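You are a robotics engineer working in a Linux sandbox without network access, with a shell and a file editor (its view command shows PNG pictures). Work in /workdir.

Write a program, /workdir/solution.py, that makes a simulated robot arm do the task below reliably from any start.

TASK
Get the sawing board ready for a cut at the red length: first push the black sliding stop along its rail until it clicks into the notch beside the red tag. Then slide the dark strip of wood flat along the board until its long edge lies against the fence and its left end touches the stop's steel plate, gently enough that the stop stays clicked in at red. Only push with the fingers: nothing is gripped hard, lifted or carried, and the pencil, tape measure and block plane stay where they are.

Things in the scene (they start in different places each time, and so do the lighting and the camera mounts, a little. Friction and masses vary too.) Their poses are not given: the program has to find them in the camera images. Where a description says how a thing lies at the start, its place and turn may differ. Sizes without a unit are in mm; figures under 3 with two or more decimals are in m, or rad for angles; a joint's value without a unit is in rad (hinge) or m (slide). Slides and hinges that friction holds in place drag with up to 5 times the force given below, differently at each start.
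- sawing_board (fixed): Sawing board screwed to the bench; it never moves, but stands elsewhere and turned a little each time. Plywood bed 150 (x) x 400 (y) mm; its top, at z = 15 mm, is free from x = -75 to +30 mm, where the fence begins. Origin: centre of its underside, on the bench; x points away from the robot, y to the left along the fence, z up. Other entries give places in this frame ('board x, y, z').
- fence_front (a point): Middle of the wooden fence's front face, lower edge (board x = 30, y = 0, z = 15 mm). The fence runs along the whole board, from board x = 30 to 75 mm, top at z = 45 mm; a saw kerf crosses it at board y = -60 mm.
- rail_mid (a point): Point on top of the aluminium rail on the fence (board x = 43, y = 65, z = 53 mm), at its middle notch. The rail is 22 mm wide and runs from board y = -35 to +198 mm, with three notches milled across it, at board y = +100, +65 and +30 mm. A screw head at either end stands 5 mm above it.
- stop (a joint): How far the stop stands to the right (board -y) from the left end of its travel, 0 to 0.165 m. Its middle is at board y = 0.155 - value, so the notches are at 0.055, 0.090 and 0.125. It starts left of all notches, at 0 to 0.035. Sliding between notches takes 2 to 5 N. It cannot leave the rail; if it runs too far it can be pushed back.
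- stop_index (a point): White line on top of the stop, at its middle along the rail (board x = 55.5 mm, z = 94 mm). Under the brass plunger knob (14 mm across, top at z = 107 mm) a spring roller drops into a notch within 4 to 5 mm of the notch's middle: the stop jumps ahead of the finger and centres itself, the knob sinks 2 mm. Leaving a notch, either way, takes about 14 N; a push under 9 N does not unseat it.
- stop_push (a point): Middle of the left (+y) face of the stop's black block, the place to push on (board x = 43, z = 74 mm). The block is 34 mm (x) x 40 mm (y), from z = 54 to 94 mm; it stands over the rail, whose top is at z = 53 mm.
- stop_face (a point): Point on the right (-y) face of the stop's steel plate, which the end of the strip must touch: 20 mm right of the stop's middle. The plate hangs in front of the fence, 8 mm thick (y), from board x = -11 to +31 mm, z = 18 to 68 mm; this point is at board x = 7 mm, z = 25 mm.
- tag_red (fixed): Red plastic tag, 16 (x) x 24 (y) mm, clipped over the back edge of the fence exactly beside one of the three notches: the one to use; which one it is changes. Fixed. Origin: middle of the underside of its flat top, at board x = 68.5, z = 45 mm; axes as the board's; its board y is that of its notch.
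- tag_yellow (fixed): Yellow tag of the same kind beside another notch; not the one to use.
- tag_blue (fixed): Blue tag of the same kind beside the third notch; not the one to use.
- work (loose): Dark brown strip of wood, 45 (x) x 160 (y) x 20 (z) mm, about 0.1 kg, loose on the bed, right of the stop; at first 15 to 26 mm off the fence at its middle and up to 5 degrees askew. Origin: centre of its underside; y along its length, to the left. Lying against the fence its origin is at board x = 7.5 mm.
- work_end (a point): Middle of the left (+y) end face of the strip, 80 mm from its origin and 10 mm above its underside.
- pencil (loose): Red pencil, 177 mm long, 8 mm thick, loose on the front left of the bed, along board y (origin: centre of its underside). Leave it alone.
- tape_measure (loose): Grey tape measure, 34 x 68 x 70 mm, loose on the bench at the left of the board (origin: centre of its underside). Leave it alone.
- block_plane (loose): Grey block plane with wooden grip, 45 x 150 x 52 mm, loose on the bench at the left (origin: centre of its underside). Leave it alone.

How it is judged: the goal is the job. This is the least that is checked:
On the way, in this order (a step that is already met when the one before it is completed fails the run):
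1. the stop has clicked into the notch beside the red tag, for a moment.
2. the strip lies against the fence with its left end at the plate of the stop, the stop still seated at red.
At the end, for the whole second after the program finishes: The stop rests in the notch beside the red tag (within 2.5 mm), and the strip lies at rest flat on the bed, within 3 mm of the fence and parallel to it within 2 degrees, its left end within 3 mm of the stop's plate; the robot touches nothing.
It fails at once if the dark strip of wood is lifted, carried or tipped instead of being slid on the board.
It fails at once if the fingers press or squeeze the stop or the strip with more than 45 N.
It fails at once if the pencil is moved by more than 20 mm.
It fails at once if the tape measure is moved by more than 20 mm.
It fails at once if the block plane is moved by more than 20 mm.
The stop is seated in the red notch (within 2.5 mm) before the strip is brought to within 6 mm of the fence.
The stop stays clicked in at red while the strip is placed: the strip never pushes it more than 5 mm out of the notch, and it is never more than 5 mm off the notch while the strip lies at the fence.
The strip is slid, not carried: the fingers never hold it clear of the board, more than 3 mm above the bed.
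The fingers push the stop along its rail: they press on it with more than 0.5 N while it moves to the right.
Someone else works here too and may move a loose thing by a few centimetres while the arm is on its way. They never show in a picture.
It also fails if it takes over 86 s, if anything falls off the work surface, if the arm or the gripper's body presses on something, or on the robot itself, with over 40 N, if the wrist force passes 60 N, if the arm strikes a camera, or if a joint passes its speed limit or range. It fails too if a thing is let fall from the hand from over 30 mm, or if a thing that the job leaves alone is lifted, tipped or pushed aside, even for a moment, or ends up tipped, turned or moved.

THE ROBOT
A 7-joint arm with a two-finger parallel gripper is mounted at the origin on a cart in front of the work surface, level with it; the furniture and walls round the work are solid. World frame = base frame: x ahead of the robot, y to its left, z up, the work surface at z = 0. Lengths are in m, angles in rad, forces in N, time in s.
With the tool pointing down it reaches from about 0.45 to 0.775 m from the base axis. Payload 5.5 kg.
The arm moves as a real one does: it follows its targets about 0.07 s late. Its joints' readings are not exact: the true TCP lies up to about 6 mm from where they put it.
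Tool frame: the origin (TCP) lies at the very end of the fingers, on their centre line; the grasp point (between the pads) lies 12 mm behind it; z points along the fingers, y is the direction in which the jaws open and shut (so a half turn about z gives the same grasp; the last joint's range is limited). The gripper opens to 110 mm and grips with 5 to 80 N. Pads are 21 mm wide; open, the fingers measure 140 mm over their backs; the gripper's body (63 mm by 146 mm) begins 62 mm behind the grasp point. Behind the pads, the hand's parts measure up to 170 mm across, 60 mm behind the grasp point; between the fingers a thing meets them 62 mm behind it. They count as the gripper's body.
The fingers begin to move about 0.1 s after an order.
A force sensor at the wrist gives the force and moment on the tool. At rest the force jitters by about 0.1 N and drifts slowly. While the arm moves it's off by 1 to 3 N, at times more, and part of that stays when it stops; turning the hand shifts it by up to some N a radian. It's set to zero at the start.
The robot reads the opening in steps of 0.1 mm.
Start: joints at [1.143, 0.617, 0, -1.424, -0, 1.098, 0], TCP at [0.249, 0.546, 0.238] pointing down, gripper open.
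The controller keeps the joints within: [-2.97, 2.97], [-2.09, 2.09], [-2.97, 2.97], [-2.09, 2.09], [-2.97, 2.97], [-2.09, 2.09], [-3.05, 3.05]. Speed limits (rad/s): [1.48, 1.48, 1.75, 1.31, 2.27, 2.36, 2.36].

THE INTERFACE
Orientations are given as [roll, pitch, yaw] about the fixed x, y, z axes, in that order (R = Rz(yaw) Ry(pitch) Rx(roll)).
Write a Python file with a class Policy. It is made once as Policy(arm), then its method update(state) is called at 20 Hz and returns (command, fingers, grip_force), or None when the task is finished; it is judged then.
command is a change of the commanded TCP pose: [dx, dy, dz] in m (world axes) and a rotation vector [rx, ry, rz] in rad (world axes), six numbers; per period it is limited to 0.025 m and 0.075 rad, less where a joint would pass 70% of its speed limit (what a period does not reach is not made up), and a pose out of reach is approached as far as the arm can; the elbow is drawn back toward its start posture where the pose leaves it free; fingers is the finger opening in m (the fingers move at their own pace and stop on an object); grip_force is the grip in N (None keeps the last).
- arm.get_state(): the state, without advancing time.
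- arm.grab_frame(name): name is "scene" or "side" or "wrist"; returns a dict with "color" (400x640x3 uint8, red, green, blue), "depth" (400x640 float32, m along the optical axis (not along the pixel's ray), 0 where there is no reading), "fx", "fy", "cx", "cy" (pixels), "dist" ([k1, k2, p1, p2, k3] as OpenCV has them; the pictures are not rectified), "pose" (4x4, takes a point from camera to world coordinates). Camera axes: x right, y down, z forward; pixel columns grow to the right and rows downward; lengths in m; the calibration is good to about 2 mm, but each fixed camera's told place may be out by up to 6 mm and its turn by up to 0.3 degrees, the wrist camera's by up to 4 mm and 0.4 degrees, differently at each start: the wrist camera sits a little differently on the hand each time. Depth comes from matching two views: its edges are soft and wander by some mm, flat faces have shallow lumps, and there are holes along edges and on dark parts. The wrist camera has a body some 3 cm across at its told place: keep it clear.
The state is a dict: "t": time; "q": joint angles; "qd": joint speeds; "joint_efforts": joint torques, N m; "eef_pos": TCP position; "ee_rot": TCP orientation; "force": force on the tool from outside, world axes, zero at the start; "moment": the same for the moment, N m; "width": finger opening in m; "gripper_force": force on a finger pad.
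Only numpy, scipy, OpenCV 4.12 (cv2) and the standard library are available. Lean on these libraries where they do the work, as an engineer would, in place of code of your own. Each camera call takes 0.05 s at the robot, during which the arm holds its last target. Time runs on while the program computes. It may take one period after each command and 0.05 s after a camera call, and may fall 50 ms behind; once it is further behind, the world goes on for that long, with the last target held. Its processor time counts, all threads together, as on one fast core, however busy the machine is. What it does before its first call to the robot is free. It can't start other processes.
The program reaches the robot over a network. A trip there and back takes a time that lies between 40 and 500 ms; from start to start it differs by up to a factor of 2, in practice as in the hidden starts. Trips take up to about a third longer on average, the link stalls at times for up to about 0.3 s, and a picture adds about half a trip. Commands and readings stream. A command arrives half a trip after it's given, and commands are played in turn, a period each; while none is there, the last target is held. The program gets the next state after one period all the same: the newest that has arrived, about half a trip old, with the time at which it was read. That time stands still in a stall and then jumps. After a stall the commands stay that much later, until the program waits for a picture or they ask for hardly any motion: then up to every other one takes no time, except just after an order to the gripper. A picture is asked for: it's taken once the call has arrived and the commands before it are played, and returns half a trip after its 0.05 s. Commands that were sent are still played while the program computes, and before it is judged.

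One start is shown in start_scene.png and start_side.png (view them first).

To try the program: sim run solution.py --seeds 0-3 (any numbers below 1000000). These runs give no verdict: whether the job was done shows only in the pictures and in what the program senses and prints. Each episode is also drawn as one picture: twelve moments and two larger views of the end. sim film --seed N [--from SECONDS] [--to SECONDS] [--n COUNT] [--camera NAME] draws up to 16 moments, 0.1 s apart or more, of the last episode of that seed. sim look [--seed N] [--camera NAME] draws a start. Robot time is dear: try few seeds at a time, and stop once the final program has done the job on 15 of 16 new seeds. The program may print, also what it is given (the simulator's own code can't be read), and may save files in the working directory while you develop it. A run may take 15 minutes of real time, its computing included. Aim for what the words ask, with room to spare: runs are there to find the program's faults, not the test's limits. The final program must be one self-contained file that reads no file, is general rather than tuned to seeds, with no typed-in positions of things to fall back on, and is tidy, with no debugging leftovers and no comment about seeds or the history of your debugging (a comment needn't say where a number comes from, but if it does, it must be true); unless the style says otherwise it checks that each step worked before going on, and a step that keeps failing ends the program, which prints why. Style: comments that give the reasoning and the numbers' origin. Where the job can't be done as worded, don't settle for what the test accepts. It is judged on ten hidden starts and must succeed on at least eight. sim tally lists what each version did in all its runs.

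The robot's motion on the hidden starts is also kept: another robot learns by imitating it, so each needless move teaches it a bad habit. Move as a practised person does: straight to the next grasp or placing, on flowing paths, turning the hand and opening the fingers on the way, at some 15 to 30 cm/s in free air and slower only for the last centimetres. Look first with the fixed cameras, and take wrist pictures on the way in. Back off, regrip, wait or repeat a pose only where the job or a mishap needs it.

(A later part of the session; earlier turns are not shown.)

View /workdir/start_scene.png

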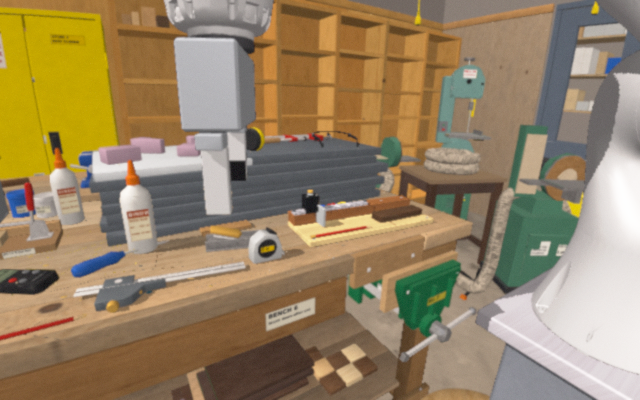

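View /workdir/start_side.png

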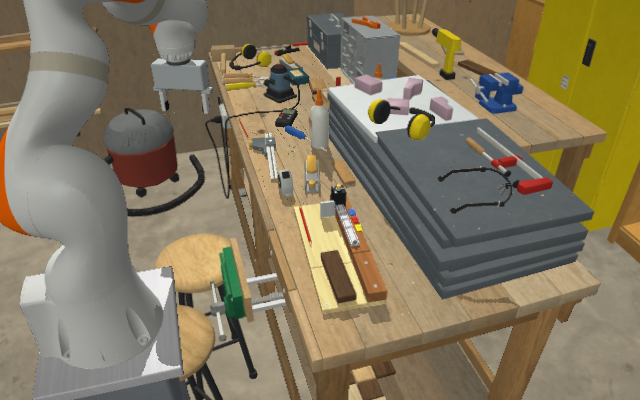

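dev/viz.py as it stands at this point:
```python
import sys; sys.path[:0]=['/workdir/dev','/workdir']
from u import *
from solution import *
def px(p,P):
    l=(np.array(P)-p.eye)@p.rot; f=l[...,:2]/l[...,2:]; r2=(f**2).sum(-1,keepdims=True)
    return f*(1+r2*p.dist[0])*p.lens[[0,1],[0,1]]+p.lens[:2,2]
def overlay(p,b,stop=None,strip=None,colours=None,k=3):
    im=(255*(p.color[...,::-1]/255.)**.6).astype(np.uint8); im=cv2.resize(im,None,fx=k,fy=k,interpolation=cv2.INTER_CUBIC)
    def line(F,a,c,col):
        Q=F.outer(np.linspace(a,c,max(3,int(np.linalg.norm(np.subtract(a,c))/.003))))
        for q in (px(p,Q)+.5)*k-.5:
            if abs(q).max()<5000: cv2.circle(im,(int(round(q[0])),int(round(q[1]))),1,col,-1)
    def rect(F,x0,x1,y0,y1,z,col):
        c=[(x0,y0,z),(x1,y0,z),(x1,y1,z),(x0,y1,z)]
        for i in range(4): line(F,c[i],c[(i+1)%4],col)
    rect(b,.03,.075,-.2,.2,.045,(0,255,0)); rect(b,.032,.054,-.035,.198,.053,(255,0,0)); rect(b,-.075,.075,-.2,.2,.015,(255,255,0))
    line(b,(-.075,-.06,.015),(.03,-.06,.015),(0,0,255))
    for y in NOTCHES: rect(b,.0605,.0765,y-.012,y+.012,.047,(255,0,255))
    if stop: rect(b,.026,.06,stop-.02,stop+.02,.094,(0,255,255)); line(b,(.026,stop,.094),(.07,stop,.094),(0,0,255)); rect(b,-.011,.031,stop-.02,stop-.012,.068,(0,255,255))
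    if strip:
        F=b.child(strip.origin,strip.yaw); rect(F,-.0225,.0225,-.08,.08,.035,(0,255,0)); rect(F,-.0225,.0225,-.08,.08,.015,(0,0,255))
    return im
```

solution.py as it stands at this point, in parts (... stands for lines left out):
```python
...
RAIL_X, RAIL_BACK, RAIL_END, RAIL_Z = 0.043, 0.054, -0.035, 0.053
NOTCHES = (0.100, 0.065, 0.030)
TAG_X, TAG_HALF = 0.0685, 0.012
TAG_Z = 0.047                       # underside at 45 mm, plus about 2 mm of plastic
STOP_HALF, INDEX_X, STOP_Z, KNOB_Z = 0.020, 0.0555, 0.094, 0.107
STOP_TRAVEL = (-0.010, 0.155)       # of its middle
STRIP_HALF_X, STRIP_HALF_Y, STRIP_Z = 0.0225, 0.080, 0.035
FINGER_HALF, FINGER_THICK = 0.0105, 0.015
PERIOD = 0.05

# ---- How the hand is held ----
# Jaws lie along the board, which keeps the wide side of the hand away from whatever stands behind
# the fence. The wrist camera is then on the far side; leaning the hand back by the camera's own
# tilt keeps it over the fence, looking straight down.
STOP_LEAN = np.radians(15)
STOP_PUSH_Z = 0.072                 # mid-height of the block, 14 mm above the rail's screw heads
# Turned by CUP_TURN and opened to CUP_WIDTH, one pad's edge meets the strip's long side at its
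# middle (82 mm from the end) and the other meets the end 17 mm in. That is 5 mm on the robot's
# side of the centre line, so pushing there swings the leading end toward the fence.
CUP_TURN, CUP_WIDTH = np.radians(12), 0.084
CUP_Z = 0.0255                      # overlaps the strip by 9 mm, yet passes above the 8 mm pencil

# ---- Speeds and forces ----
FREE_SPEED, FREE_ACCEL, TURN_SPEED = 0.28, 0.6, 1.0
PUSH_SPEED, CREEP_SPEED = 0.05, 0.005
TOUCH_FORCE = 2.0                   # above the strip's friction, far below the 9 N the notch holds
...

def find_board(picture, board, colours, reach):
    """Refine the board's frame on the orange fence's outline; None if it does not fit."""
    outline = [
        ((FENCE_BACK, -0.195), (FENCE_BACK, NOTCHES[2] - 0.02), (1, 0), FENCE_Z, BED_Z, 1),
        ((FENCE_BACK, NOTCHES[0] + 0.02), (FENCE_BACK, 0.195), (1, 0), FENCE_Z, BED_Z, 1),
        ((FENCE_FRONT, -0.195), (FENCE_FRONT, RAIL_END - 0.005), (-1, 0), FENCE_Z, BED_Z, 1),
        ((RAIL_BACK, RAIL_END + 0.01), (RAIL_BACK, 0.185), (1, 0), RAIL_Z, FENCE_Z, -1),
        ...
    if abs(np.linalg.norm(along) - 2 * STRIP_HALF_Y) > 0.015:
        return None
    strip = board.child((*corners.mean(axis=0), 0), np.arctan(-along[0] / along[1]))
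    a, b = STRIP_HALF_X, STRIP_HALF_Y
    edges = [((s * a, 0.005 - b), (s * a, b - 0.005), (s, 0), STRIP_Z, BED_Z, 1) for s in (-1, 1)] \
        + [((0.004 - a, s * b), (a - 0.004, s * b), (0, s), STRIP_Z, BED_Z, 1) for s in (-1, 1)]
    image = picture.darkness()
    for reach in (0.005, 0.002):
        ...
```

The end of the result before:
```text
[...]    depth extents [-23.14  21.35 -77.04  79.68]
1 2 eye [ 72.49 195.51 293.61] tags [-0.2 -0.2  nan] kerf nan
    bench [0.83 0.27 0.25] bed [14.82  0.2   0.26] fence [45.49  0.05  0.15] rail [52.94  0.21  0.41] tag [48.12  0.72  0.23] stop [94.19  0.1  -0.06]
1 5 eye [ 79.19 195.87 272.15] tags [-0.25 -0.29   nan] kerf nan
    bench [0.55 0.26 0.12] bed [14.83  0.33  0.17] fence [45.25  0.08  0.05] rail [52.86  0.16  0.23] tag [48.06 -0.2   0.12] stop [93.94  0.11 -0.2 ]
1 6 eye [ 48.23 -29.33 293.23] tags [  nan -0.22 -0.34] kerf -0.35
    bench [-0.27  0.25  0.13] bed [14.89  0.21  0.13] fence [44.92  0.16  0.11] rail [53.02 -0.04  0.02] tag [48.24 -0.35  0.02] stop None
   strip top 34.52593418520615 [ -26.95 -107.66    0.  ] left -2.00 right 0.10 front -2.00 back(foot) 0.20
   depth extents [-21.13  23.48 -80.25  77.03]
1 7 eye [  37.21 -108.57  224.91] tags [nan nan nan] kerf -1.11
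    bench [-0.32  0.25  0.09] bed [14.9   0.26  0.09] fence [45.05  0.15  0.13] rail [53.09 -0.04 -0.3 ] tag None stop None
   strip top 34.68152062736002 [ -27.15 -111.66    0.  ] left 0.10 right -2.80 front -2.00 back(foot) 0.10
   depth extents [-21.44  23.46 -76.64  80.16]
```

```bash
cd /workdir; python3 - <<'E'
s=open('solution.py').read()
s=s.replace("TAG_Z = 0.047                       # underside at 45 mm, plus about 2 mm of plastic\n","")
s=s.replace("PERIOD = 0.05\n","""PERIOD = 0.05

# ---- Measured in wrist pictures ----
TAG_Z = 0.048
FENCE_ROUND, STRIP_ROUND = 0.002, 0.003     # rounded edges put the outline this far below the top
""")
s=s.replace("""    outline = [
""","""    brow = FENCE_Z - FENCE_ROUND
    outline = [
""").replace("FENCE_Z, BED_Z, 1)","brow, BED_Z, 1)")
s=s.replace("STRIP_Z, BED_Z, 1)","brow, foot, 1)").replace("""    a, b = STRIP_HALF_X, STRIP_HALF_Y
""","""    a, b = STRIP_HALF_X, STRIP_HALF_Y
    brow, foot = STRIP_Z - STRIP_ROUND, BED_Z + STRIP_ROUND
""")
s+='''

# ---------------------------------------------------------------- motion

def hand_pose(frame, x, y, z, turn=0.0, lean=0.0):
    """A hand pose (x, y, z, yaw, lean) in the world; at zero turn the jaws lie along the frame's y."""
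    return np.array([*frame.outer((x, y, z)), frame.yaw + turn, lean])


def hand_rotation(pose):
    return Rotation.from_euler("ZY", [pose[3], np.pi - pose[4]])


def cup_pose(strip, z=CUP_Z, clear=0.0):
    """The hand pose that puts one pad's edge on the strip's front side and the other on its right end."""
    cos, sin = np.cos(CUP_TURN), np.sin(CUP_TURN)
    x = -STRIP_HALF_X - FINGER_HALF * cos + CUP_WIDTH / 2 * sin
    y = -STRIP_HALF_Y - FINGER_HALF * sin + CUP_WIDTH / 2 * cos
    return hand_pose(strip, x - clear, y - clear, z, CUP_TURN)


def plan_path(start, legs):
    """Poses, one per period, along legs (pose, speed, radius of the corner at its end), rest to rest."""
    def span(steps):
        # Turning counts as travel, so that it too is limited in speed and acceleration.
        return np.linalg.norm(steps * (1, 1, 1, TURN_ARM, TURN_ARM), axis=-1)

    corners = [start] + [pose for pose, _, _ in legs]
    path, caps = [start], [0.0]
    for i, (corner, speed, radius) in enumerate(legs):
        entry = leave = corner
        if i + 1 < len(legs):
            before, after = path[-1] - corner, corners[i + 2] - corner
            entry = corner + before * min(radius / max(span(before), 1e-9), 1.0)
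            leave = corner + after * min(radius / max(span(after), 1e-9), 0.6)
        u = np.linspace(0, 1, 41)[1:, None]
        path.extend(path[-1] + u * (entry - path[-1]))
        path.extend((1 - u) ** 2 * entry + 2 * u * (1 - u) * corner + u ** 2 * leave)
        caps.extend([speed] * len(u))
        caps.extend(np.linspace(speed, legs[min(i + 1, len(legs) - 1)][1], len(u)))
    path, caps = np.array(path), np.array(caps)
    keep = np.r_[True, span(np.diff(path, axis=0)) > 1e-8]
    path, speeds = path[keep], caps[keep]
    if len(path) < 3:
        return corners[-1:]

    steps = np.diff(path, axis=0)
    lengths = span(steps)
    bends = span(np.diff(steps / lengths[:, None], axis=0)) / ((lengths[1:] + lengths[:-1]) / 2)
    speeds[1:-1] = np.minimum(speeds[1:-1], np.sqrt(ACCEL / np.maximum(bends, 1e-6)))
    speeds[-1] = 0.0
    for i in range(len(lengths)):
        speeds[i + 1] = min(speeds[i + 1], np.sqrt(speeds[i] ** 2 + 2 * ACCEL * lengths[i]))
    for i in reversed(range(len(lengths))):
        speeds[i] = min(speeds[i], np.sqrt(speeds[i + 1] ** 2 + 2 * ACCEL * lengths[i]))
    times = np.r_[0, np.cumsum(2 * lengths / (speeds[1:] + speeds[:-1]))]
    ticks = np.arange(0, times[-1] + 2 * PERIOD, PERIOD)
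    poses = np.column_stack([np.interp(ticks, times, column) for column in path.T])
    return (poses[1:] + poses[:-1]) / 2     # averaging neighbours softens the jerk


class Policy:
    def __init__(self, arm):
        self.arm = arm
        self.steps = self.do_job()

    def update(self, state):
        self.state = state
        try:
            return next(self.steps, None)
        except Failure as failure:
            print("Giving up:", failure)
            return None

    # ---- commands ----

    def command(self, pose):
        rot = hand_rotation(pose)
        change = np.r_[pose[:3] - self.pose[:3], (rot * self.rot.inv()).as_rotvec()]
        self.pose, self.rot = pose, rot
        return change, self.width, GRIP

    def load(self):
        """Force on the hand since the last picture, which was taken at rest and touching nothing."""
        return self.state["force"] - self.tare

    def move(self, *legs, limit=BUMP_FORCE):
        """Follow legs as in plan_path. Returns False, with the load let off, if the force passes the limit."""
        for pose in plan_path(self.pose, legs):
            if np.linalg.norm(self.load()) > limit:
                yield from self.let_off()
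                return False
            yield self.command(pose)
        return True

    def let_off(self):
        """Take back the commands that ran ahead of the last reading."""
        for pose in plan_path(self.pose, [(np.r_[self.state["eef_pos"], self.pose[3:]], PUSH_SPEED, 0)]):
            yield self.command(pose)

    def touch(self, direction, travel):
        """Creep along a world direction until something resists. Returns whether it did."""
        start, pushes = self.pose[:3], [0.0]
        step = np.r_[direction, 0, 0] * CREEP_SPEED * PERIOD
        while (self.state["eef_pos"] - start) @ direction < travel:
            pushes.append(-self.load() @ direction)
            if min(pushes[-2:]) > TOUCH_FORCE:
                yield from self.let_off()
                return True
            yield self.command(self.pose + step)
        return False

    # ---- looking ----

    def look(self, reach):
        """Take a wrist picture and update the board's frame from it."""
        for _ in range(TRIES):
            picture = Picture(self.arm.grab_frame("wrist"), self.camera_shift)
            board = find_board(picture, self.board, self.colours, reach)
            if board is not None:
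                self.board, self.tare = board, self.arm.get_state()["force"]
                return picture
            reach = 0.02
        raise Failure("the wrist camera does not find the fence")

    def survey(self):
        """Before moving: find the board in the side camera and calibrate the wrist camera."""
        for _ in range(TRIES):
            found = find_board_roughly(Picture(self.arm.grab_frame("side")))
            if found is not None:
                break
        else:
            raise Failure("the side camera does not find the three tags")
        self.board, self.colours = found
        self.red = NOTCHES[self.colours.index("red")]
        self.rot, self.width = Rotation.from_euler("xyz", self.state["ee_rot"]), self.state["width"]
        tool_x = self.rot.apply((1, 0, 0))
        self.pose = np.r_[self.state["eef_pos"], np.arctan2(-tool_x[1], -tool_x[0]), 0.0]
        self.tare = self.state["force"]
        self.camera_shift = calibrate_wrist_camera(Picture(self.arm.grab_frame("wrist")),
                                                   self.pose[:3], self.rot, self.width)

    # ---- the job ----

    def do_job(self):
        self.survey()
        yield from self.set_stop()
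        yield from self.place_strip()

    def stop_pose(self, y, z=STOP_PUSH_Z, x=RAIL_X):
        return hand_pose(self.board, x, y, z, lean=STOP_LEAN)

    def set_stop(self):
        beside = STOP_HALF + FINGER_THICK       # from the stop's middle to the TCP, when they touch
        self.width = 0.0
        # Here the camera sees the stop wherever it starts, and the way down to it is short.
        view = self.stop_pose(STOP_TRAVEL[1] + beside + 0.012, 0.140, RAIL_X - 0.02)
        if not (yield from self.move((view, FREE_SPEED, 0))):
            raise Failure("bumped into something on the way to the board")
        stop = find_stop(self.look(0.015), self.board)
        for _ in range(TRIES):
            if stop is None:
                raise Failure("the wrist camera does not find the stop")
            side = np.sign(stop - self.red)
            _, here, height = self.board.inner(self.pose[:3])
            ready = stop + side * (beside + 0.010)
            legs = []
            if height > KNOB_Z:
                legs += [(self.stop_pose(ready, KNOB_Z - 0.005), FREE_SPEED, 0.02),
                         (self.stop_pose(ready), 0.12, 0.008)]
            elif side * (here - stop) < 0:      # it ran too far: step over it to push it back
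                legs += [(self.stop_pose(stop - side * (beside + 0.010)), 0.12, 0.008),
                         (self.stop_pose(stop - side * (beside + 0.010), CLEAR_Z), FREE_SPEED, 0.02),
                         (self.stop_pose(ready, CLEAR_Z), FREE_SPEED, 0.02),
                         (self.stop_pose(ready), 0.12, 0.008)]
            # The roller pulls the stop the last 4 mm, so the finger ends a little short of the notch.
            end = self.red + side * (beside + 0.0015)
            legs += [(self.stop_pose(end + side * min(0.004, abs(stop - self.red) / 2)), PUSH_SPEED, 0),
                     (self.stop_pose(end), 0.015, 0)]
            yield from self.move(*legs, limit=STOP_FORCE_LIMIT)
            stop = find_stop(self.look(0.003), self.board)
            if stop is not None and abs(stop - self.red) < SEATED:
                return
        raise Failure("the stop does not seat in the red notch")

    def place_strip(self):
        _, here, _ = self.board.inner(self.pose[:3])
        # Above the right part of the bed, where the strip is, with the strip's whole length in view.
        view = hand_pose(self.board, -0.035, -0.115, 0.100, CUP_TURN)
        away = here + np.sign(here - self.red) * 0.006
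        yield from self.move((self.stop_pose(away, KNOB_Z - 0.005), 0.2, 0.01),
                             (self.stop_pose(away, CLEAR_Z + 0.01), FREE_SPEED, 0.03))
        self.width = CUP_WIDTH
        yield from self.move((view, FREE_SPEED, 0))
        strip = find_strip(self.look(0.006), self.board)
        for _ in range(TRIES):
            if strip is None:
                raise Failure("the wrist camera does not find the strip")
            yield from self.slide_strip(strip)
            picture = self.look(0.003)
            strip, stop = find_strip(picture, self.board), find_stop(picture, self.board)
            print(strip and (strip.origin * 1000, np.degrees(strip.yaw)), stop, self.red)
            return

    def slide_strip(self, strip):
        board = self.board
        start = board.child(strip.origin, strip.yaw)
        home_x, home_y = FENCE_FRONT - STRIP_HALF_X, self.red - STOP_HALF - STRIP_HALF_Y
        x, y = home_x - 0.002, home_y - 0.003
        to_go = y - strip.origin[1]
        yield from self.move(
            (cup_pose(start, STRIP_Z + 0.015, 0.007), FREE_SPEED, 0.015),
            (cup_pose(start, clear=0.007), 0.08, 0.005),
            (cup_pose(start), 0.04, 0.003),
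            (cup_pose(board.child((x, y - 0.4 * to_go, 0), 0)), PUSH_SPEED, 0.015),
            (cup_pose(board.child((x, y, 0), 0)), PUSH_SPEED, 0))
        a = yield from self.touch(board.matrix[:, 0], 0.007)
        print('fence', a, (board.inner(self.pose[:3]) - board.inner(cup_pose(board.child((home_x, home_y, 0), 0))[:3])) * 1000)
        a = yield from self.touch(board.matrix[:, 1], 0.007)
        print('plate', a, (board.inner(self.pose[:3]) - board.inner(cup_pose(board.child((home_x, home_y, 0), 0))[:3])) * 1000)
        x, y, z = board.inner(self.pose[:3])
        yield from self.move((hand_pose(board, x - 0.006, y - 0.006, z, CUP_TURN), 0.06, 0.004),
                             (hand_pose(board, x - 0.006, y - 0.006, 0.07, CUP_TURN), FREE_SPEED, 0.025),
                             (hand_pose(board, 0.0, self.red - 0.095, 0.135, CUP_TURN / 2), FREE_SPEED, 0))
'''
s=s.replace("FREE_SPEED, FREE_ACCEL, TURN_SPEED = 0.28, 0.6, 1.0","""FREE_SPEED, ACCEL = 0.28, 0.6
TURN_ARM = 0.2                      # a radian of turn counts as this much travel: at most 1.4 rad/s
GRIP = 20.0""").replace("CUP_TURN, CUP_WIDTH =","CLEAR_Z = KNOB_Z + 0.02\nCUP_TURN, CUP_WIDTH =")
open('solution.py','w').write(s)
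E
cat > dev/wrap.py <<'E'
# dev wrapper: runs solution.Policy and records states and frames
import sys,pickle,time,os; sys.path.insert(0,'/workdir')
import numpy as np, solution
class Arm:
    def __init__(s,a,fr): s.a=a; s.fr=fr
    def get_state(s): return s.a.get_state()
    def grab_frame(s,n):
        f=s.a.grab_frame(n); g=dict(f); g['name']=n; g['t']=s.a.get_state()['t']; s.fr.append(g); return f
class Policy(solution.Policy):
    def __init__(s,arm):
        s.fr=[]; s.log=[]; s.boards=[]; super().__init__(Arm(arm,s.fr))
    def look(s,*a):
        p=super().look(*a); s.fr[-1]['board']=(s.board.origin,s.board.yaw)
        return p
    def update(s,st):
        r=super().update(st); s.log.append((st,s.pose.copy() if hasattr(s,'pose') else None))
        if r is None:
            n='/workdir/dev/run_%d_%d.pkl'%(time.time(),os.getpid()); print(n)
            pickle.dump(dict(fr=s.fr,log=s.log,shift=s.camera_shift,colours=s.colours),open(n,'wb'))
        return r
E
python3 dev/v8.py | grep -E "kerf|strip"; python3 -c "
from solution import *
print(hand_rotation([0,0,0,.3,.2]).as_matrix()-(Rotation.from_euler('z',.3)*Rotation.from_euler('y',-.2)*Rotation.from_euler('xyz',[np.pi,0,np.pi])).as_matrix())"; sim run dev/wrap.py --seeds 0-1
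```

```text
0 2 eye [ 63.35 208.32 293.84] tags [-0.36 -0.25   nan] kerf nan
0 5 eye [ 70.1  209.29 272.54] tags [-0.08 -0.11   nan] kerf nan
0 6 eye [ 43.7  -16.54 292.81] tags [  nan   nan -0.16] kerf -1.62
   strip top 34.090858684219334 [ -14.56 -102.34    0.  ] left 0.10 right -2.00 front -0.90 back(foot) -0.50
0 7 eye [ 34.62 -95.22 224.52] tags [nan nan nan] kerf -0.28
   strip top 34.579468091370174 [ -14.77 -102.98    0.  ] left -1.20 right -1.60 front -1.10 back(foot) -0.40
1 2 eye [ 72.47 195.55 293.61] tags [-0.16 -0.17   nan] kerf nan
1 5 eye [ 79.19 195.93 272.15] tags [-0.19 -0.23   nan] kerf nan
1 6 eye [ 48.18 -29.1  293.23] tags [  nan -0.01 -0.12] kerf -0.12
   strip top 34.52497493978342 [ -26.38 -109.29    0.  ] left -0.10 right -1.80 front -1.30 back(foot) -0.50
1 7 eye [  37.26 -107.54  224.91] tags [nan nan nan] kerf -0.06
   strip top 34.684853195938686 [ -26.45 -109.22    0.  ] left -1.20 right -1.50 front -1.40 back(foot) -0.60
[[ 2.22044605e-16  0.00000000e+00  3.05311332e-16]
 [ 0.00000000e+00 -2.22044605e-16 -3.46944695e-17]
 [-3.05311332e-16 -1.45716772e-16  2.22044605e-16]]
seed 0: ran (15.32 s)
  peaks (forces smoothed over 0.04 s; joint_speed as a share of its limit): {'wrist_N': 20.97, 'joint_speed': 0.47}
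  printed:
    fence True [ 1.19164313 -2.99505066 -0.03242202]
    plate True [ 1.12435603 -0.03149207 -0.05113749]
    (array([  7.7598533 , -34.61673201,   0.        ]), np.float64(-0.05781990255640142)) 0.06500404507089984 0.065
    /workdir/dev/run_1799218361_1247.pkl
seed 1: ran (16.0 s)
  peaks (forces smoothed over 0.04 s; joint_speed as a share of its limit): {'wrist_N': 16.19, 'joint_speed': 0.41}
  printed:
    fence True [ 1.59519388 -3.01186698 -0.07550391]
    plate True [ 1.42895084  0.59794751 -0.1156919 ]
    (array([7.80602471, 0.49405333, 0.        ]), np.float64(-0.09078379691712808)) 0.10020306540431742 0.1
    /workdir/dev/run_1799218362_1249.pkl
seed 0 drawn, picture: /workdir/pics/film_8_0.png
seed 1 drawn, picture: /workdir/pics/film_8_1.png
2 run
```

View /workdir/pics/film_8_0.png

```bash
cd /workdir; cat > dev/tr.py <<'E'
import sys; sys.path[:0]=['dev','.']
from viz import *
np.set_printoptions(precision=1,suppress=True,linewidth=200,floatmode='fixed')
d=pickle.load(open(sys.argv[1],'rb'))
B=[(f['t'],Frame(*f['board'])) for f in d['fr'] if 'board' in f]
for t,b in B: print(t,b.origin*1000,'%.2f'%np.degrees(b.yaw))
t0,t1=map(float,sys.argv[2:4])
for st,p in d['log']:
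    if not t0<st['t']<t1: continue
    b=([B[0][1]]+[b for t,b in B if t<=st['t']+.3])[-1]
    print('%.2f'%st['t'],b.inner(p[:3])*1000,b.inner(st['eef_pos'])*1000,'F',st['force']@b.matrix,'w %.1f g %.1f'%(st['width']*1000,st['gripper_force']))
E
python3 dev/tr.py dev/run_1799218361_1247.pkl 2.5 16
```

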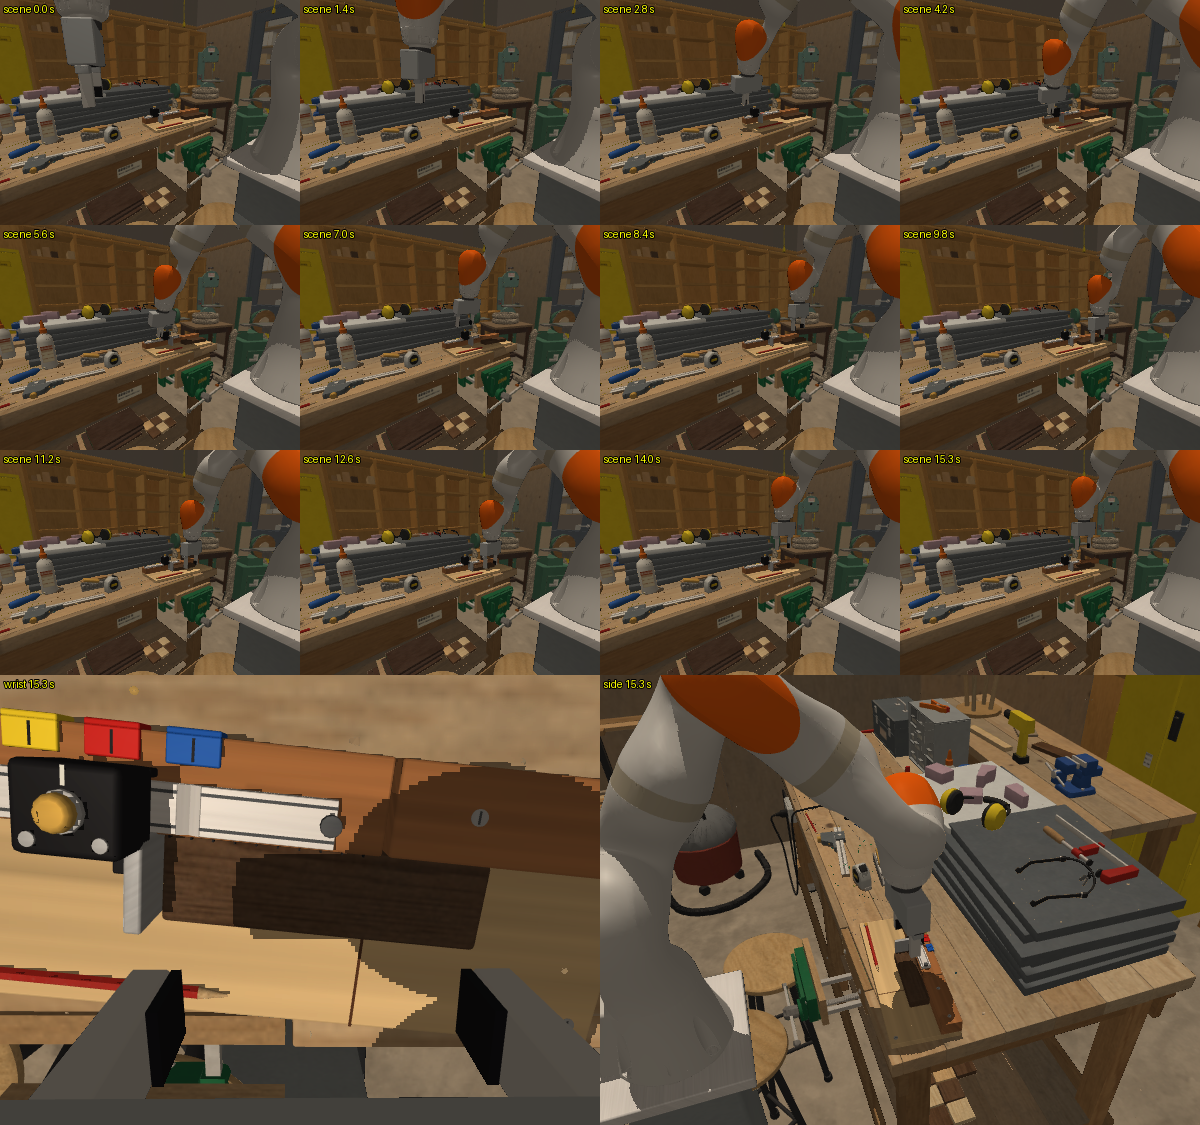

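```text
3.0083 [519.9  12.3   0.7] -4.55
5.725 [518.8  11.6   1.2] -4.59
8.1333 [516.0  11.7   1.3] -4.77
13.9833 [516.7  11.8   1.3] -4.68
2.53 [ 10.5 211.0 132.8] [-14.6 234.3 140.9] F [-1.5 -1.3  0.2] w 0.4 g 0.0
2.58 [ 12.5 209.1 132.1] [ -7.4 227.6 138.6] F [ 0.6 -1.0  0.1] w 0.4 g 0.0
2.63 [ 14.5 207.3 131.5] [ -1.2 221.8 136.6] F [ 1.2 -1.3 -0.2] w 0.4 g 0.0
2.68 [ 16.3 205.6 130.9] [  4.0 217.0 134.9] F [ 1.1 -0.9 -1.0] w 0.4 g 0.0
2.73 [ 17.1 204.9 130.7] [  7.9 213.3 133.6] F [ 1.9 -0.5 -1.5] w 0.4 g 0.0
2.78 [ 17.3 204.7 130.4] [ 10.7 210.7 132.7] F [ 1.8 -0.7 -1.1] w 0.4 g 0.0
3.06 [ 18.2 203.9 129.5] [ 17.1 204.8 130.7] F [ 0.6 -0.2  0.1] w 0.4 g 0.0
3.11 [ 19.9 202.3 127.6] [ 17.1 204.9 130.7] F [ 0.7 -0.0 -0.0] w 0.4 g 0.0
3.16 [ 22.4 200.0 124.8] [ 17.1 204.9 130.6] F [ 0.3  0.0 -0.1] w 0.4 g 0.0
3.21 [ 25.9 196.8 121.0] [ 17.5 204.6 130.3] F [ 0.0 -0.1  0.5] w 0.4 g 0.0
3.26 [ 30.1 192.9 116.2] [ 18.4 203.8 129.3] F [0.3 0.5 1.1] w 0.4 g 0.0
3.31 [ 34.6 188.7 110.6] [ 20.1 202.3 127.4] F [ 0.4 -0.2  0.8] w 0.4 g 0.0
3.36 [ 38.4 185.3 104.4] [ 22.2 200.3 125.1] F [-0.7 -0.2  1.1] w 0.4 g 0.0
3.39 [ 40.9 182.9  97.8] [ 23.9 198.8 123.2] F [-1.5  0.4  1.9] w 0.4 g 0.0
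3.44 [ 42.4 181.6  90.9] [ 27.5 195.6 119.2] F [-0.7  0.2  1.9] w 0.4 g 0.0
3.50 [ 42.9 181.1  84.5] [ 32.5 191.0 113.4] F [ 1.3 -0.2  0.2] w 0.4 g 0.0
3.56 [ 43.0 180.9  79.3] [ 37.1 186.6 106.5] F [ 2.2 -2.7  0.1] w 0.4 g 0.0
3.60 [ 43.0 180.0  75.7] [ 39.7 184.2 101.1] F [ 1.0 -1.4 -0.6] w 0.4 g 0.0
3.66 [ 43.0 178.0  73.4] [ 41.9 182.0  93.3] F [ 0.9 -1.8 -0.7] w 0.4 g 0.0
3.70 [ 43.0 175.3  72.3] [ 42.7 181.2  87.8] F [ 1.2 -1.5 -0.5] w 0.4 g 0.0
3.76 [ 43.0 172.6  72.0] [ 42.9 180.7  81.2] F [ 1.0 -0.1 -0.8] w 0.4 g 0.0
3.81 [ 43.0 170.0  72.0] [ 42.9 180.1  77.0] F [ 0.8  0.4 -1.6] w 0.4 g 0.0
3.85 [ 43.0 167.5  72.0] [ 42.9 178.9  74.6] F [ 1.0  0.5 -1.1] w 0.4 g 0.0
3.91 [ 43.0 165.0  72.0] [ 42.8 176.1  72.7] F [ 0.9  0.1 -1.1] w 0.4 g 0.0
3.96 [ 43.0 162.5  72.0] [ 42.9 173.5  72.1] F [ 0.2 -0.0 -0.6] w 0.4 g 0.0
4.00 [ 43.0 160.0  72.0] [ 42.9 171.3  71.9] F [-0.2 -0.0 -0.1] w 0.4 g 0.0
4.05 [ 43.0 157.5  72.0] [ 43.0 169.0  72.0] F [ 0.1 10.4 -2.8] w 0.4 g 5.1
4.11 [ 43.0 155.0  72.0] [ 42.9 166.6  72.0] F [ 0.9 11.5 -4.4] w 0.4 g 5.8
4.16 [ 43.0 152.5  72.0] [ 42.9 164.3  72.0] F [ 0.7 10.9 -4.9] w 0.4 g 6.0
4.21 [ 43.0 150.0  72.0] [ 42.9 161.8  72.0] F [ 0.6 12.0 -4.3] w 0.4 g 6.1
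4.26 [ 43.0 147.5  72.0] [ 42.9 159.3  72.0] F [ 0.2 11.6 -3.8] w 0.4 g 6.2
4.30 [ 43.0 145.0  72.0] [ 42.8 157.2  72.0] F [-0.2 11.9 -3.9] w 0.4 g 6.2
4.36 [ 43.0 142.5  72.0] [ 42.8 154.3  72.0] F [-1.2 12.0 -4.4] w 0.4 g 6.2
4.40 [ 43.0 140.0  72.0] [ 42.8 152.2  72.0] F [-1.9 12.3 -3.6] w 0.4 g 6.2
4.46 [ 43.0 137.5  72.0] [ 42.8 149.3  72.0] F [-1.3 12.5 -3.6] w 0.4 g 6.2
4.51 [ 43.0 135.0  72.0] [ 42.8 146.8  72.0] F [-1.8 12.2 -3.0] w 0.4 g 6.2
4.55 [ 43.0 132.5  72.0] [ 42.7 144.7  71.9] F [-2.0 12.8 -2.8] w 0.4 g 6.2
4.60 [ 43.0 130.0  72.0] [ 42.7 142.2  71.9] F [-2.5 12.4 -2.2] w 0.4 g 6.2
4.66 [ 43.0 127.5  72.0] [ 42.7 139.3  71.9] F [-2.7  8.1 -1.5] w 0.4 g 4.2
4.71 [ 43.0 125.0  72.0] [ 42.7 136.3  71.9] F [ 0.2 -1.0  0.3] w 0.4 g 0.0
4.76 [ 43.0 122.5  72.0] [ 42.9 133.6  72.0] F [-1.9 15.4 -2.0] w 0.4 g 8.6
4.79 [ 43.0 120.0  72.0] [ 42.9 132.6  72.0] F [-0.7 20.5 -5.3] w 0.4 g 10.3
4.86 [ 43.0 117.5  72.0] [ 42.9 129.9  72.0] F [ 0.3 15.9 -4.9] w 0.4 g 7.8
4.91 [ 43.0 115.0  72.0] [ 42.9 127.0  72.0] F [-0.6  9.5 -1.5] w 0.4 g 5.2
4.96 [ 43.0 112.5  72.0] [ 42.8 124.3  72.0] F [-1.7 11.5 -1.5] w 0.4 g 5.9
5.00 [ 43.0 110.0  72.0] [ 42.8 122.2  72.0] F [-1.6 11.4 -1.4] w 0.4 g 6.0
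5.06 [ 43.0 107.7  72.0] [ 42.8 119.3  72.0] F [-2.4 11.5 -1.4] w 0.4 g 6.1
5.10 [ 43.0 105.9  72.0] [ 42.8 117.2  72.0] F [-3.5 12.1 -1.4] w 0.4 g 6.1
5.16 [ 43.0 104.9  72.0] [ 42.8 114.3  72.0] F [-4.1 11.5 -1.3] w 0.4 g 6.2
5.21 [ 43.0 104.1  72.0] [ 42.7 111.8  72.0] F [-3.5 11.2 -0.1] w 0.4 g 6.1
5.25 [ 43.0 103.4  72.0] [ 42.8 109.8  72.0] F [-3.5 10.3  1.0] w 0.4 g 5.9
5.31 [ 43.0 102.6  72.0] [ 42.8 107.4  72.0] F [-3.4  8.7  0.9] w 0.4 g 5.0
5.35 [ 43.0 101.9  72.0] [ 42.8 106.2  72.0] F [-3.7  7.8  2.2] w 0.4 g 4.2
5.41 [ 43.0 101.5  72.0] [ 42.8 104.9  72.0] F [-4.1  6.1  2.0] w 0.4 g 3.0
5.46 [ 44.0 102.3  71.5] [ 43.7 104.8  71.5] F [-3.1  3.6  1.6] w 0.4 g 2.0
5.51 [ 44.0 102.4  71.9] [ 43.8 104.0  71.5] F [-1.0  1.0  0.2] w 0.4 g 0.8
5.78 [ 43.9 102.7  73.4] [ 44.0 102.3  71.5] F [ 0.5 -0.3  0.2] w 0.4 g 0.0
5.83 [ 43.8 103.3  76.3] [ 44.0 102.3  71.5] F [ 0.5 -0.3  0.1] w 0.4 g 0.0
5.88 [ 43.7 104.1  80.7] [ 43.9 102.3  71.6] F [ 0.6 -0.5  0.0] w 0.4 g 0.0
5.92 [ 43.5 105.3  86.6] [ 43.9 102.5  72.1] F [ 0.8 -0.5 -0.2] w 0.4 g 0.0
5.97 [ 43.3 106.7  94.0] [ 43.8 102.8  73.7] F [ 0.8 -1.0 -0.6] w 0.4 g 0.0
6.03 [ 43.1 107.8 102.8] [ 43.7 103.3  76.6] F [ 0.5 -0.3 -0.6] w 0.4 g 0.0
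6.08 [ 43.0 108.3 111.9] [ 43.6 104.0  80.2] F [ 0.6 -0.1 -1.7] w 0.4 g 0.0
6.12 [ 43.0 108.3 119.8] [ 43.4 104.9  84.9] F [ 0.2 -0.5 -1.9] w 0.4 g 0.0
6.17 [ 43.0 108.3 126.2] [ 43.2 106.1  91.6] F [-0.2 -0.8 -0.4] w 0.4 g 0.0
6.21 [ 43.0 108.3 131.1] [ 43.1 107.0  97.0] F [-0.4 -0.8 -0.4] w 0.4 g 0.0
6.28 [ 43.0 108.3 134.5] [ 43.0 108.1 108.7] F [-0.7 -0.2  0.7] w 0.4 g 0.0
6.33 [ 43.0 108.3 136.3] [ 43.1 108.4 117.0] F [-0.3 -0.9  2.7] w 0.4 g 0.0
6.37 [ 43.0 108.3 136.9] [ 43.1 108.4 122.9] F [ 0.2 -0.9  1.5] w 0.4 g 0.0
6.42 [ 43.0 108.3 137.0] [ 43.2 108.4 129.3] F [-0.2 -0.7  1.0] w 0.4 g 0.0
6.47 [ 42.7 107.4 136.8] [ 43.2 108.4 133.3] F [ 0.0 -0.4  1.9] w 0.4 g 0.0
6.53 [ 42.0 105.4 136.5] [ 43.2 108.4 135.6] F [ 0.1 -0.9  1.3] w 0.4 g 0.0
6.57 [ 41.2 103.3 136.2] [ 43.1 108.4 136.6] F [ 0.1 -0.9  0.8] w 0.4 g 0.0
6.62 [ 40.0  99.8 135.6] [ 43.1 108.3 137.0] F [0.5 0.4 0.4] w 0.4 g 0.0
6.67 [ 38.2  94.5 134.7] [ 42.8 107.6 136.9] F [0.8 0.7 0.4] w 0.4 g 0.0
6.72 [ 35.8  87.7 133.6] [ 42.2 106.1 136.6] F [1.0 0.2 0.4] w 7.2 g 0.0
6.78 [ 33.0  79.7 132.2] [ 41.4 104.0 136.3] F [0.4 0.6 0.1] w 23.3 g 0.0
6.83 [ 29.7  70.2 130.7] [ 40.3 100.9 135.7] F [1.5 1.3 0.4] w 42.6 g 0.0
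6.87 [ 25.9  59.5 128.9] [ 39.0  97.1 135.1] F [1.1 1.7 1.6] w 59.6 g 0.0
6.92 [ 21.8  47.5 126.9] [ 36.9  91.1 134.1] F [-0.4  1.5  1.4] w 75.3 g 0.0
6.96 [ 17.4  35.0 124.9] [ 34.8  85.0 133.1] F [0.3 0.7 0.9] w 80.4 g 0.0
7.03 [ 13.0  22.4 122.8] [ 30.7  73.3 131.1] F [0.9 0.5 0.7] w 83.1 g 0.0
7.07 [  8.6   9.9 120.7] [ 27.8  64.7 129.7] F [0.2 0.9 1.2] w 83.6 g 0.0
7.12 [  4.2  -2.7 118.6] [ 23.8  53.4 127.9] F [-0.0  1.6  1.4] w 83.9 g 0.0
7.17 [ -0.2 -15.3 116.5] [ 18.9  39.1 125.5] F [-0.2  0.7  1.2] w 83.9 g 0.0
7.22 [ -4.6 -27.9 114.4] [ 14.5  26.5 123.4] F [0.7 0.2 0.1] w 83.9 g 0.0
7.28 [ -9.0 -40.4 112.4] [ 10.1  13.9 121.4] F [ 0.2 -0.9 -0.6] w 84.1 g 0.0
7.33 [-13.3 -53.0 110.3] [  5.8   1.3 119.3] F [1.6 0.4 0.1] w 84.1 g 0.0
7.37 [-17.5 -65.0 108.3] [  2.1  -9.2 117.5] F [1.3 0.0 0.5] w 84.1 g 0.0
7.42 [-21.3 -75.9 106.5] [ -3.0 -23.9 115.1] F [-0.7  0.6  0.8] w 84.1 g 0.0
7.47 [-24.7 -85.4 104.9] [ -6.7 -34.3 113.4] F [-0.5  1.0  0.1] w 84.1 g 0.0
7.53 [-27.5 -93.6 103.5] [-11.8 -48.9 111.0] F [ 0.6  0.3 -0.2] w 84.1 g 0.0
7.58 [ -30.0 -100.5  102.4] [-16.0 -61.1 108.9] F [ 1.1 -0.6 -1.5] w 84.1 g 0.0
7.62 [ -31.9 -106.0  101.5] [-20.0 -72.3 107.1] F [-0.4 -1.5 -1.3] w 84.1 g 0.0
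7.67 [ -33.1 -109.7  100.9] [-22.9 -80.7 105.7] F [-0.9 -1.6 -1.2] w 84.1 g 0.0
7.72 [ -33.9 -111.9  100.5] [-26.0 -89.6 104.2] F [-0.1 -1.0 -0.7] w 84.1 g 0.0
7.77 [ -34.6 -113.8  100.2] [-28.7 -97.1 103.0] F [-0.4 -1.2 -0.1] w 84.1 g 0.0
7.82 [ -35.0 -114.9  100.0] [ -30.8 -103.3  102.0] F [ 0.4 -1.2 -0.6] w 84.1 g 0.0
7.88 [ -31.8 -115.0   99.9] [ -29.5 -108.4  101.0] F [ 0.4 -0.9  0.3] w 84.1 g 0.0
7.92 [ -31.9 -115.2   99.5] [ -30.5 -111.2  100.5] F [0.2 0.1 0.6] w 84.1 g 0.0
8.18 [ -32.3 -116.0   98.3] [ -31.8 -115.0   99.9] F [ 0.6 -0.1  0.0] w 84.1 g 0.0
8.22 [ -33.1 -117.5   96.1] [ -31.8 -115.0   99.9] F [ 0.6 -0.1  0.1] w 84.1 g 0.0
8.28 [ -34.3 -119.9   92.6] [ -31.8 -115.0   99.8] F [0.8 0.1 0.2] w 84.1 g 0.0
8.32 [ -35.9 -123.1   87.9] [ -31.9 -115.2   99.4] F [ 0.9 -0.3  1.0] w 84.1 g 0.0
8.38 [ -37.9 -127.0   82.1] [ -32.2 -116.0   98.3] F [ 0.8 -0.2  1.0] w 84.1 g 0.0
8.43 [ -40.3 -131.8   75.1] [ -32.9 -117.4   96.2] F [0.8 0.2 1.6] w 84.1 g 0.0
8.48 [ -42.9 -137.0   67.5] [ -34.3 -120.1   92.3] F [0.7 0.1 1.7] w 84.1 g 0.0
8.53 [ -45.3 -141.6   60.4] [ -35.9 -123.2   87.6] F [0.8 1.1 0.2] w 84.1 g 0.0
8.58 [ -47.1 -145.2   53.5] [ -37.7 -126.8   82.4] F [0.9 0.7 0.6] w 84.1 g 0.0
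8.63 [ -48.2 -147.5   46.6] [ -39.8 -131.1   76.1] F [ 1.4 -1.3  0.1] w 84.1 g 0.0
8.68 [ -48.8 -148.6   40.4] [ -41.9 -135.2   70.1] F [ 0.9 -1.1 -0.7] w 84.1 g 0.0
8.72 [ -48.9 -148.9   35.6] [ -44.0 -139.2   64.0] F [ 0.3 -1.5  1.2] w 84.1 g 0.0
8.78 [ -48.9 -148.9   31.5] [ -46.6 -144.5   54.6] F [ 1.7 -1.2  0.0] w 84.1 g 0.0
8.82 [ -48.5 -148.6   28.3] [ -47.7 -146.7   48.9] F [-0.3 -1.1 -2.0] w 84.1 g 0.0
8.88 [ -47.5 -147.6   26.4] [ -48.7 -148.3   41.6] F [-0.2 -1.1 -1.3] w 84.1 g 0.0
8.93 [ -45.9 -146.2   25.6] [ -49.0 -148.8   36.5] F [-1.0 -0.8 -0.4] w 84.1 g 0.0
8.97 [ -44.3 -144.9   25.5] [ -49.0 -148.9   32.9] F [ 0.0 -1.5  0.1] w 84.1 g 0.0
9.03 [ -42.8 -143.5   25.5] [ -48.6 -148.5   29.1] F [-0.2 -1.6  0.1] w 84.1 g 0.0
9.08 [ -41.4 -141.9   25.5] [ -47.7 -147.7   26.9] F [-0.8 -1.5 -0.6] w 84.1 g 0.0
9.12 [ -40.0 -140.0   25.5] [ -46.6 -146.7   26.0] F [ 0.3 -0.7 -0.3] w 84.1 g 0.0
9.18 [ -38.8 -138.0   25.5] [ -44.7 -145.1   25.5] F [ 0.6 -0.6 -0.1] w 84.1 g 0.0
9.22 [ -37.5 -135.9   25.5] [ -43.4 -143.9   25.5] F [ 0.2 -0.8 -0.5] w 84.1 g 0.0
9.28 [ -36.3 -133.9   25.5] [ -41.9 -142.4   25.5] F [ 0.5 -1.0  0.4] w 84.1 g 0.1
9.32 [ -35.0 -131.8   25.5] [ -40.5 -140.6   25.5] F [ 0.8 -0.7 -0.1] w 84.1 g 0.1
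9.38 [ -33.8 -129.8   25.5] [ -39.0 -138.3   25.5] F [ 0.4 -0.9  0.3] w 84.1 g 0.1
9.43 [ -32.5 -127.8   25.5] [ -37.7 -136.3   25.5] F [ 0.2 -0.4  0.4] w 84.1 g 0.1
9.45 [ -31.2 -125.7   25.5] [ -37.3 -135.6   25.5] F [ 0.3 -0.6  0.4] w 84.1 g 0.1
9.52 [ -30.0 -123.7   25.5] [ -35.6 -132.9   25.5] F [ 0.0 -0.6 -0.4] w 84.1 g 0.1
9.58 [ -28.7 -121.7   25.5] [ -34.1 -130.4   25.5] F [1.4 0.8 0.0] w 84.1 g 0.1
9.63 [ -27.5 -119.6   25.5] [ -33.5 -129.4   25.5] F [ 0.3 -1.9  0.3] w 84.1 g 0.2
9.68 [ -26.2 -117.6   25.5] [ -32.7 -128.1   25.5] F [ 0.5 -1.8  0.8] w 84.1 g 0.2
9.73 [ -25.0 -115.5   25.5] [ -31.3 -125.8   25.5] F [ 0.4 -1.0 -0.1] w 84.1 g 0.2
9.78 [ -23.9 -113.4   25.5] [ -30.0 -123.7   25.5] F [ 0.3 -0.7  0.1] w 84.1 g 0.2
9.82 [ -22.9 -111.2   25.5] [ -28.9 -122.0   25.5] F [ 0.8 -0.6  0.1] w 84.1 g 0.2
9.88 [ -21.9 -108.9   25.5] [ -27.7 -120.0   25.5] F [-0.0 -0.6  0.4] w 84.1 g 0.2
9.93 [ -21.1 -106.6   25.5] [ -26.2 -117.6   25.5] F [-0.2 -0.5 -0.1] w 84.1 g 0.2
9.98 [ -20.4 -104.3   25.5] [ -25.0 -115.5   25.5] F [-0.5 -0.5 -0.1] w 84.1 g 0.2
10.03 [ -19.8 -101.9   25.5] [ -23.9 -113.4   25.5] F [ 0.4  0.2 -0.5] w 84.1 g 0.2
10.08 [-19.3 -99.4  25.5] [ -22.9 -111.2   25.5] F [ 0.6 -0.3  0.3] w 84.1 g 0.2
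10.13 [-19.0 -97.0  25.5] [ -21.9 -108.9   25.5] F [ 0.8 -0.3 -0.6] w 84.1 g 0.2
10.18 [-18.7 -94.5  25.5] [ -21.1 -106.6   25.5] F [ 0.3 -0.2  0.3] w 84.1 g 0.2
10.22 [-18.6 -92.0  25.5] [ -20.5 -104.7   25.5] F [-0.4 -0.4  0.5] w 84.1 g 0.2
10.28 [-18.5 -89.5  25.5] [ -19.8 -101.9   25.5] F [ 0.2 -1.3  0.2] w 84.1 g 0.2
10.33 [-18.5 -87.0  25.5] [-19.3 -99.4  25.5] F [ 0.9 -1.0 -0.0] w 84.1 g 0.2
10.38 [-18.5 -84.5  25.5] [-19.0 -97.0  25.5] F [ 0.4 -0.8  0.0] w 84.1 g 0.2
10.43 [-18.5 -82.0  25.5] [-18.7 -94.5  25.5] F [ 0.8 -0.5  0.3] w 84.1 g 0.2
10.48 [-18.5 -80.0  25.5] [-18.6 -92.0  25.5] F [ 1.0 -0.7  0.4] w 84.1 g 0.2
10.53 [-18.5 -79.2  25.5] [-18.5 -89.5  25.5] F [ 0.7 -0.9  0.7] w 84.1 g 0.2
10.57 [-18.5 -79.1  25.5] [-18.5 -87.8  25.5] F [ 0.5 -1.1  0.4] w 84.1 g 0.2
10.63 [-18.3 -79.1  25.5] [-18.5 -84.5  25.5] F [ 1.2 -1.6  0.4] w 84.1 g 0.2
10.68 [-18.0 -79.1  25.5] [-18.5 -82.5  25.5] F [ 0.8 -0.7  1.1] w 84.1 g 0.2
10.72 [-17.8 -79.1  25.5] [-18.5 -80.5  25.5] F [ 0.8 -0.1  0.5] w 84.1 g 0.1
10.78 [-17.5 -79.1  25.5] [-18.5 -79.3  25.5] F [-0.2 -0.3  0.4] w 84.1 g 0.2
10.83 [-17.3 -79.1  25.5] [-18.3 -79.1  25.5] F [ 0.2 -0.6  0.2] w 84.1 g 0.1
10.88 [-17.0 -79.1  25.5] [-18.1 -79.1  25.5] F [ 0.2 -0.6  0.2] w 84.1 g 0.1
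10.93 [-16.8 -79.1  25.5] [-17.8 -79.1  25.5] F [ 0.5 -0.6 -0.1] w 84.1 g 0.0
10.98 [-16.5 -79.1  25.5] [-17.6 -79.1  25.5] F [ 0.5 -0.4  0.1] w 84.1 g 0.0
11.03 [-16.3 -79.1  25.5] [-17.3 -79.1  25.5] F [ 0.1 -0.5  0.1] w 84.1 g 0.2
11.07 [-16.0 -79.1  25.5] [-17.1 -79.1  25.5] F [ 0.1 -0.3 -0.2] w 84.1 g 0.1
11.13 [-15.8 -79.1  25.5] [-16.9 -79.1  25.5] F [ 0.0 -0.6  0.1] w 84.1 g 0.1
11.17 [-15.5 -79.1  25.5] [-16.7 -79.1  25.5] F [-0.3 -0.3  0.0] w 84.1 g 0.1
11.22 [-15.3 -79.1  25.5] [-16.4 -79.1  25.5] F [-0.2 -0.2 -0.5] w 84.1 g 0.1
11.28 [-15.0 -79.1  25.5] [-16.1 -79.1  25.5] F [-0.3 -0.4  0.1] w 84.1 g 0.1
11.33 [-14.8 -79.1  25.5] [-15.9 -79.1  25.5] F [-0.3 -0.5 -0.1] w 84.1 g 0.2
11.38 [-14.5 -79.1  25.5] [-15.6 -79.1  25.5] F [-0.1 -0.6 -0.0] w 84.1 g 0.2
11.43 [-14.3 -79.1  25.5] [-15.4 -79.1  25.5] F [-1.8 -0.4  0.5] w 84.1 g 1.1
11.47 [-14.6 -79.1  25.5] [-15.3 -79.1  25.5] F [-3.2 -0.6  1.4] w 84.1 g 1.7
11.51 [-15.2 -79.1  25.5] [-15.3 -79.1  25.4] F [-4.9 -0.6  2.9] w 84.1 g 2.6
11.57 [-15.3 -79.1  25.5] [-15.2 -79.1  25.4] F [-7.9 -0.9  5.5] w 84.1 g 4.1
11.63 [-15.3 -78.8  25.5] [-15.2 -79.1  25.4] F [-8.5 -1.1  6.9] w 84.1 g 4.5
11.68 [-15.3 -78.6  25.5] [-15.2 -79.1  25.4] F [-5.6 -1.0  5.1] w 84.1 g 3.0
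11.73 [-15.3 -78.3  25.5] [-15.4 -79.1  25.4] F [-1.5 -0.6  1.7] w 84.1 g 1.0
11.78 [-15.3 -78.1  25.5] [-15.4 -79.1  25.4] F [-0.7 -0.8  0.8] w 84.1 g 0.5
11.83 [-15.3 -77.8  25.5] [-15.4 -78.9  25.5] F [-0.5 -1.1  0.2] w 84.1 g 0.5
11.88 [-15.3 -77.6  25.5] [-15.4 -78.7  25.5] F [-0.5 -1.1  0.0] w 84.1 g 0.5
11.93 [-15.3 -77.3  25.5] [-15.4 -78.4  25.5] F [ 0.0 -1.0  0.3] w 84.1 g 0.5
11.96 [-15.3 -77.1  25.5] [-15.4 -78.3  25.5] F [ 0.0 -0.9  0.1] w 84.1 g 0.5
12.02 [-15.3 -76.8  25.5] [-15.4 -78.0  25.5] F [-0.2 -1.1  0.0] w 84.1 g 0.5
12.08 [-15.3 -76.6  25.5] [-15.4 -77.7  25.5] F [-0.1 -0.9  0.2] w 84.1 g 0.5
12.12 [-15.3 -76.3  25.5] [-15.4 -77.5  25.5] F [-0.0 -1.0  0.2] w 84.1 g 0.5
12.18 [-15.3 -76.1  25.5] [-15.4 -77.2  25.5] F [-0.1 -1.0  0.1] w 84.1 g 0.4
12.22 [-15.3 -75.8  25.5] [-15.4 -77.0  25.5] F [-0.2 -1.0  0.2] w 84.1 g 0.4
12.28 [-15.3 -75.6  25.5] [-15.4 -76.7  25.5] F [-0.2 -0.8  0.1] w 84.1 g 0.4
12.32 [-15.3 -75.3  25.5] [-15.4 -76.5  25.5] F [-0.2 -0.7  0.2] w 84.1 g 0.4
12.38 [-15.3 -75.1  25.5] [-15.4 -76.2  25.5] F [-0.3 -3.2 -0.4] w 84.1 g 1.6
12.43 [-15.4 -75.4  25.5] [-15.4 -76.1  25.4] F [-0.3 -4.9 -0.6] w 84.1 g 2.4
12.48 [-15.4 -76.0  25.5] [-15.4 -76.0  25.4] F [-0.4 -7.1 -0.2] w 84.1 g 3.5
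12.53 [-15.4 -76.1  25.4] [-15.4 -75.9  25.4] F [-0.4 -8.6 -0.4] w 84.1 g 4.2
12.57 [-15.7 -76.4  25.4] [-15.4 -75.8  25.4] F [-0.3 -9.3 -0.3] w 84.1 g 4.7
12.63 [-16.7 -77.5  25.4] [-15.4 -76.0  25.4] F [-0.1 -5.5 -0.2] w 84.1 g 3.3
12.68 [-18.6 -79.3  25.5] [-15.4 -76.2  25.4] F [ 0.2 -2.8 -0.6] w 84.1 g 1.9
12.71 [-20.3 -81.0  26.2] [-15.4 -76.2  25.4] F [ 0.4 -2.2 -0.3] w 84.1 g 1.6
12.78 [-21.2 -81.9  28.0] [-15.7 -76.5  25.4] F [ 1.2  0.1 -0.4] w 84.1 g 0.2
12.83 [-21.4 -82.1  31.1] [-16.7 -77.4  25.4] F [1.0 0.7 0.4] w 84.1 g 0.0
12.88 [-21.4 -82.1  35.8] [-18.3 -78.9  25.6] F [ 0.2  0.0 -0.3] w 84.1 g 0.0
12.91 [-21.4 -82.1  42.0] [-19.1 -79.8  25.8] F [ 0.3 -0.8 -1.1] w 84.1 g 0.0
12.97 [-21.3 -81.9  49.7] [-20.9 -81.5  27.5] F [ 0.4 -1.4 -0.9] w 84.1 g 0.0
13.02 [-20.9 -80.8  58.6] [-21.4 -82.0  29.7] F [ 0.6 -1.6 -2.1] w 84.1 g 0.0
13.08 [-19.9 -78.5  67.6] [-21.6 -82.2  35.3] F [ 1.5 -0.2 -1.1] w 84.1 g 0.0
13.13 [-18.5 -75.0  76.2] [-21.5 -82.1  40.7] F [ 0.2 -0.7 -1.4] w 84.1 g 0.0
13.18 [-16.5 -70.2  84.4] [-21.5 -81.9  47.4] F [ 0.0 -0.6 -1.4] w 84.1 g 0.0
13.23 [-14.0 -64.1  92.5] [-21.1 -81.1  55.7] F [ 0.1 -1.3 -1.4] w 84.1 g 0.0
13.28 [-11.2 -57.3 100.9] [-20.2 -79.2  64.6] F [-0.3 -1.6 -1.1] w 84.1 g 0.0
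13.33 [ -8.6 -50.8 109.0] [-18.9 -76.1  73.3] F [ 0.4 -1.8  0.4] w 84.1 g 0.0
13.38 [ -6.3 -45.2 116.0] [-17.4 -72.6  80.3] F [-0.2 -0.9 -0.6] w 84.1 g 0.0
13.43 [ -4.3 -40.5 121.9] [-14.7 -66.1  89.8] F [-0.6 -0.8  0.7] w 84.1 g 0.0
13.47 [ -2.7 -36.7 126.7] [-12.5 -60.8  96.8] F [-0.7  0.1  0.9] w 84.1 g 0.0
13.53 [ -1.5 -33.7 130.4] [ -9.4 -53.1 106.3] F [ 0.1  2.0 -0.3] w 84.1 g 0.0
13.58 [ -0.7 -31.7 132.9] [ -6.9 -47.2 113.6] F [0.8 0.4 0.8] w 84.1 g 0.0
13.62 [ -0.2 -30.5 134.3] [ -5.2 -42.9 118.9] F [-0.1  0.6  0.1] w 84.1 g 0.0
13.68 [ -0.8 -30.2 134.9] [ -3.9 -38.1 125.1] F [1.6 0.7 1.1] w 84.1 g 0.0
13.72 [ -0.7 -30.1 135.0] [ -2.8 -35.3 128.5] F [0.1 0.9 1.0] w 84.1 g 0.0
13.78 [ -0.7 -30.1 135.0] [ -1.6 -32.5 132.0] F [0.8 0.3 1.7] w 84.1 g 0.0
```

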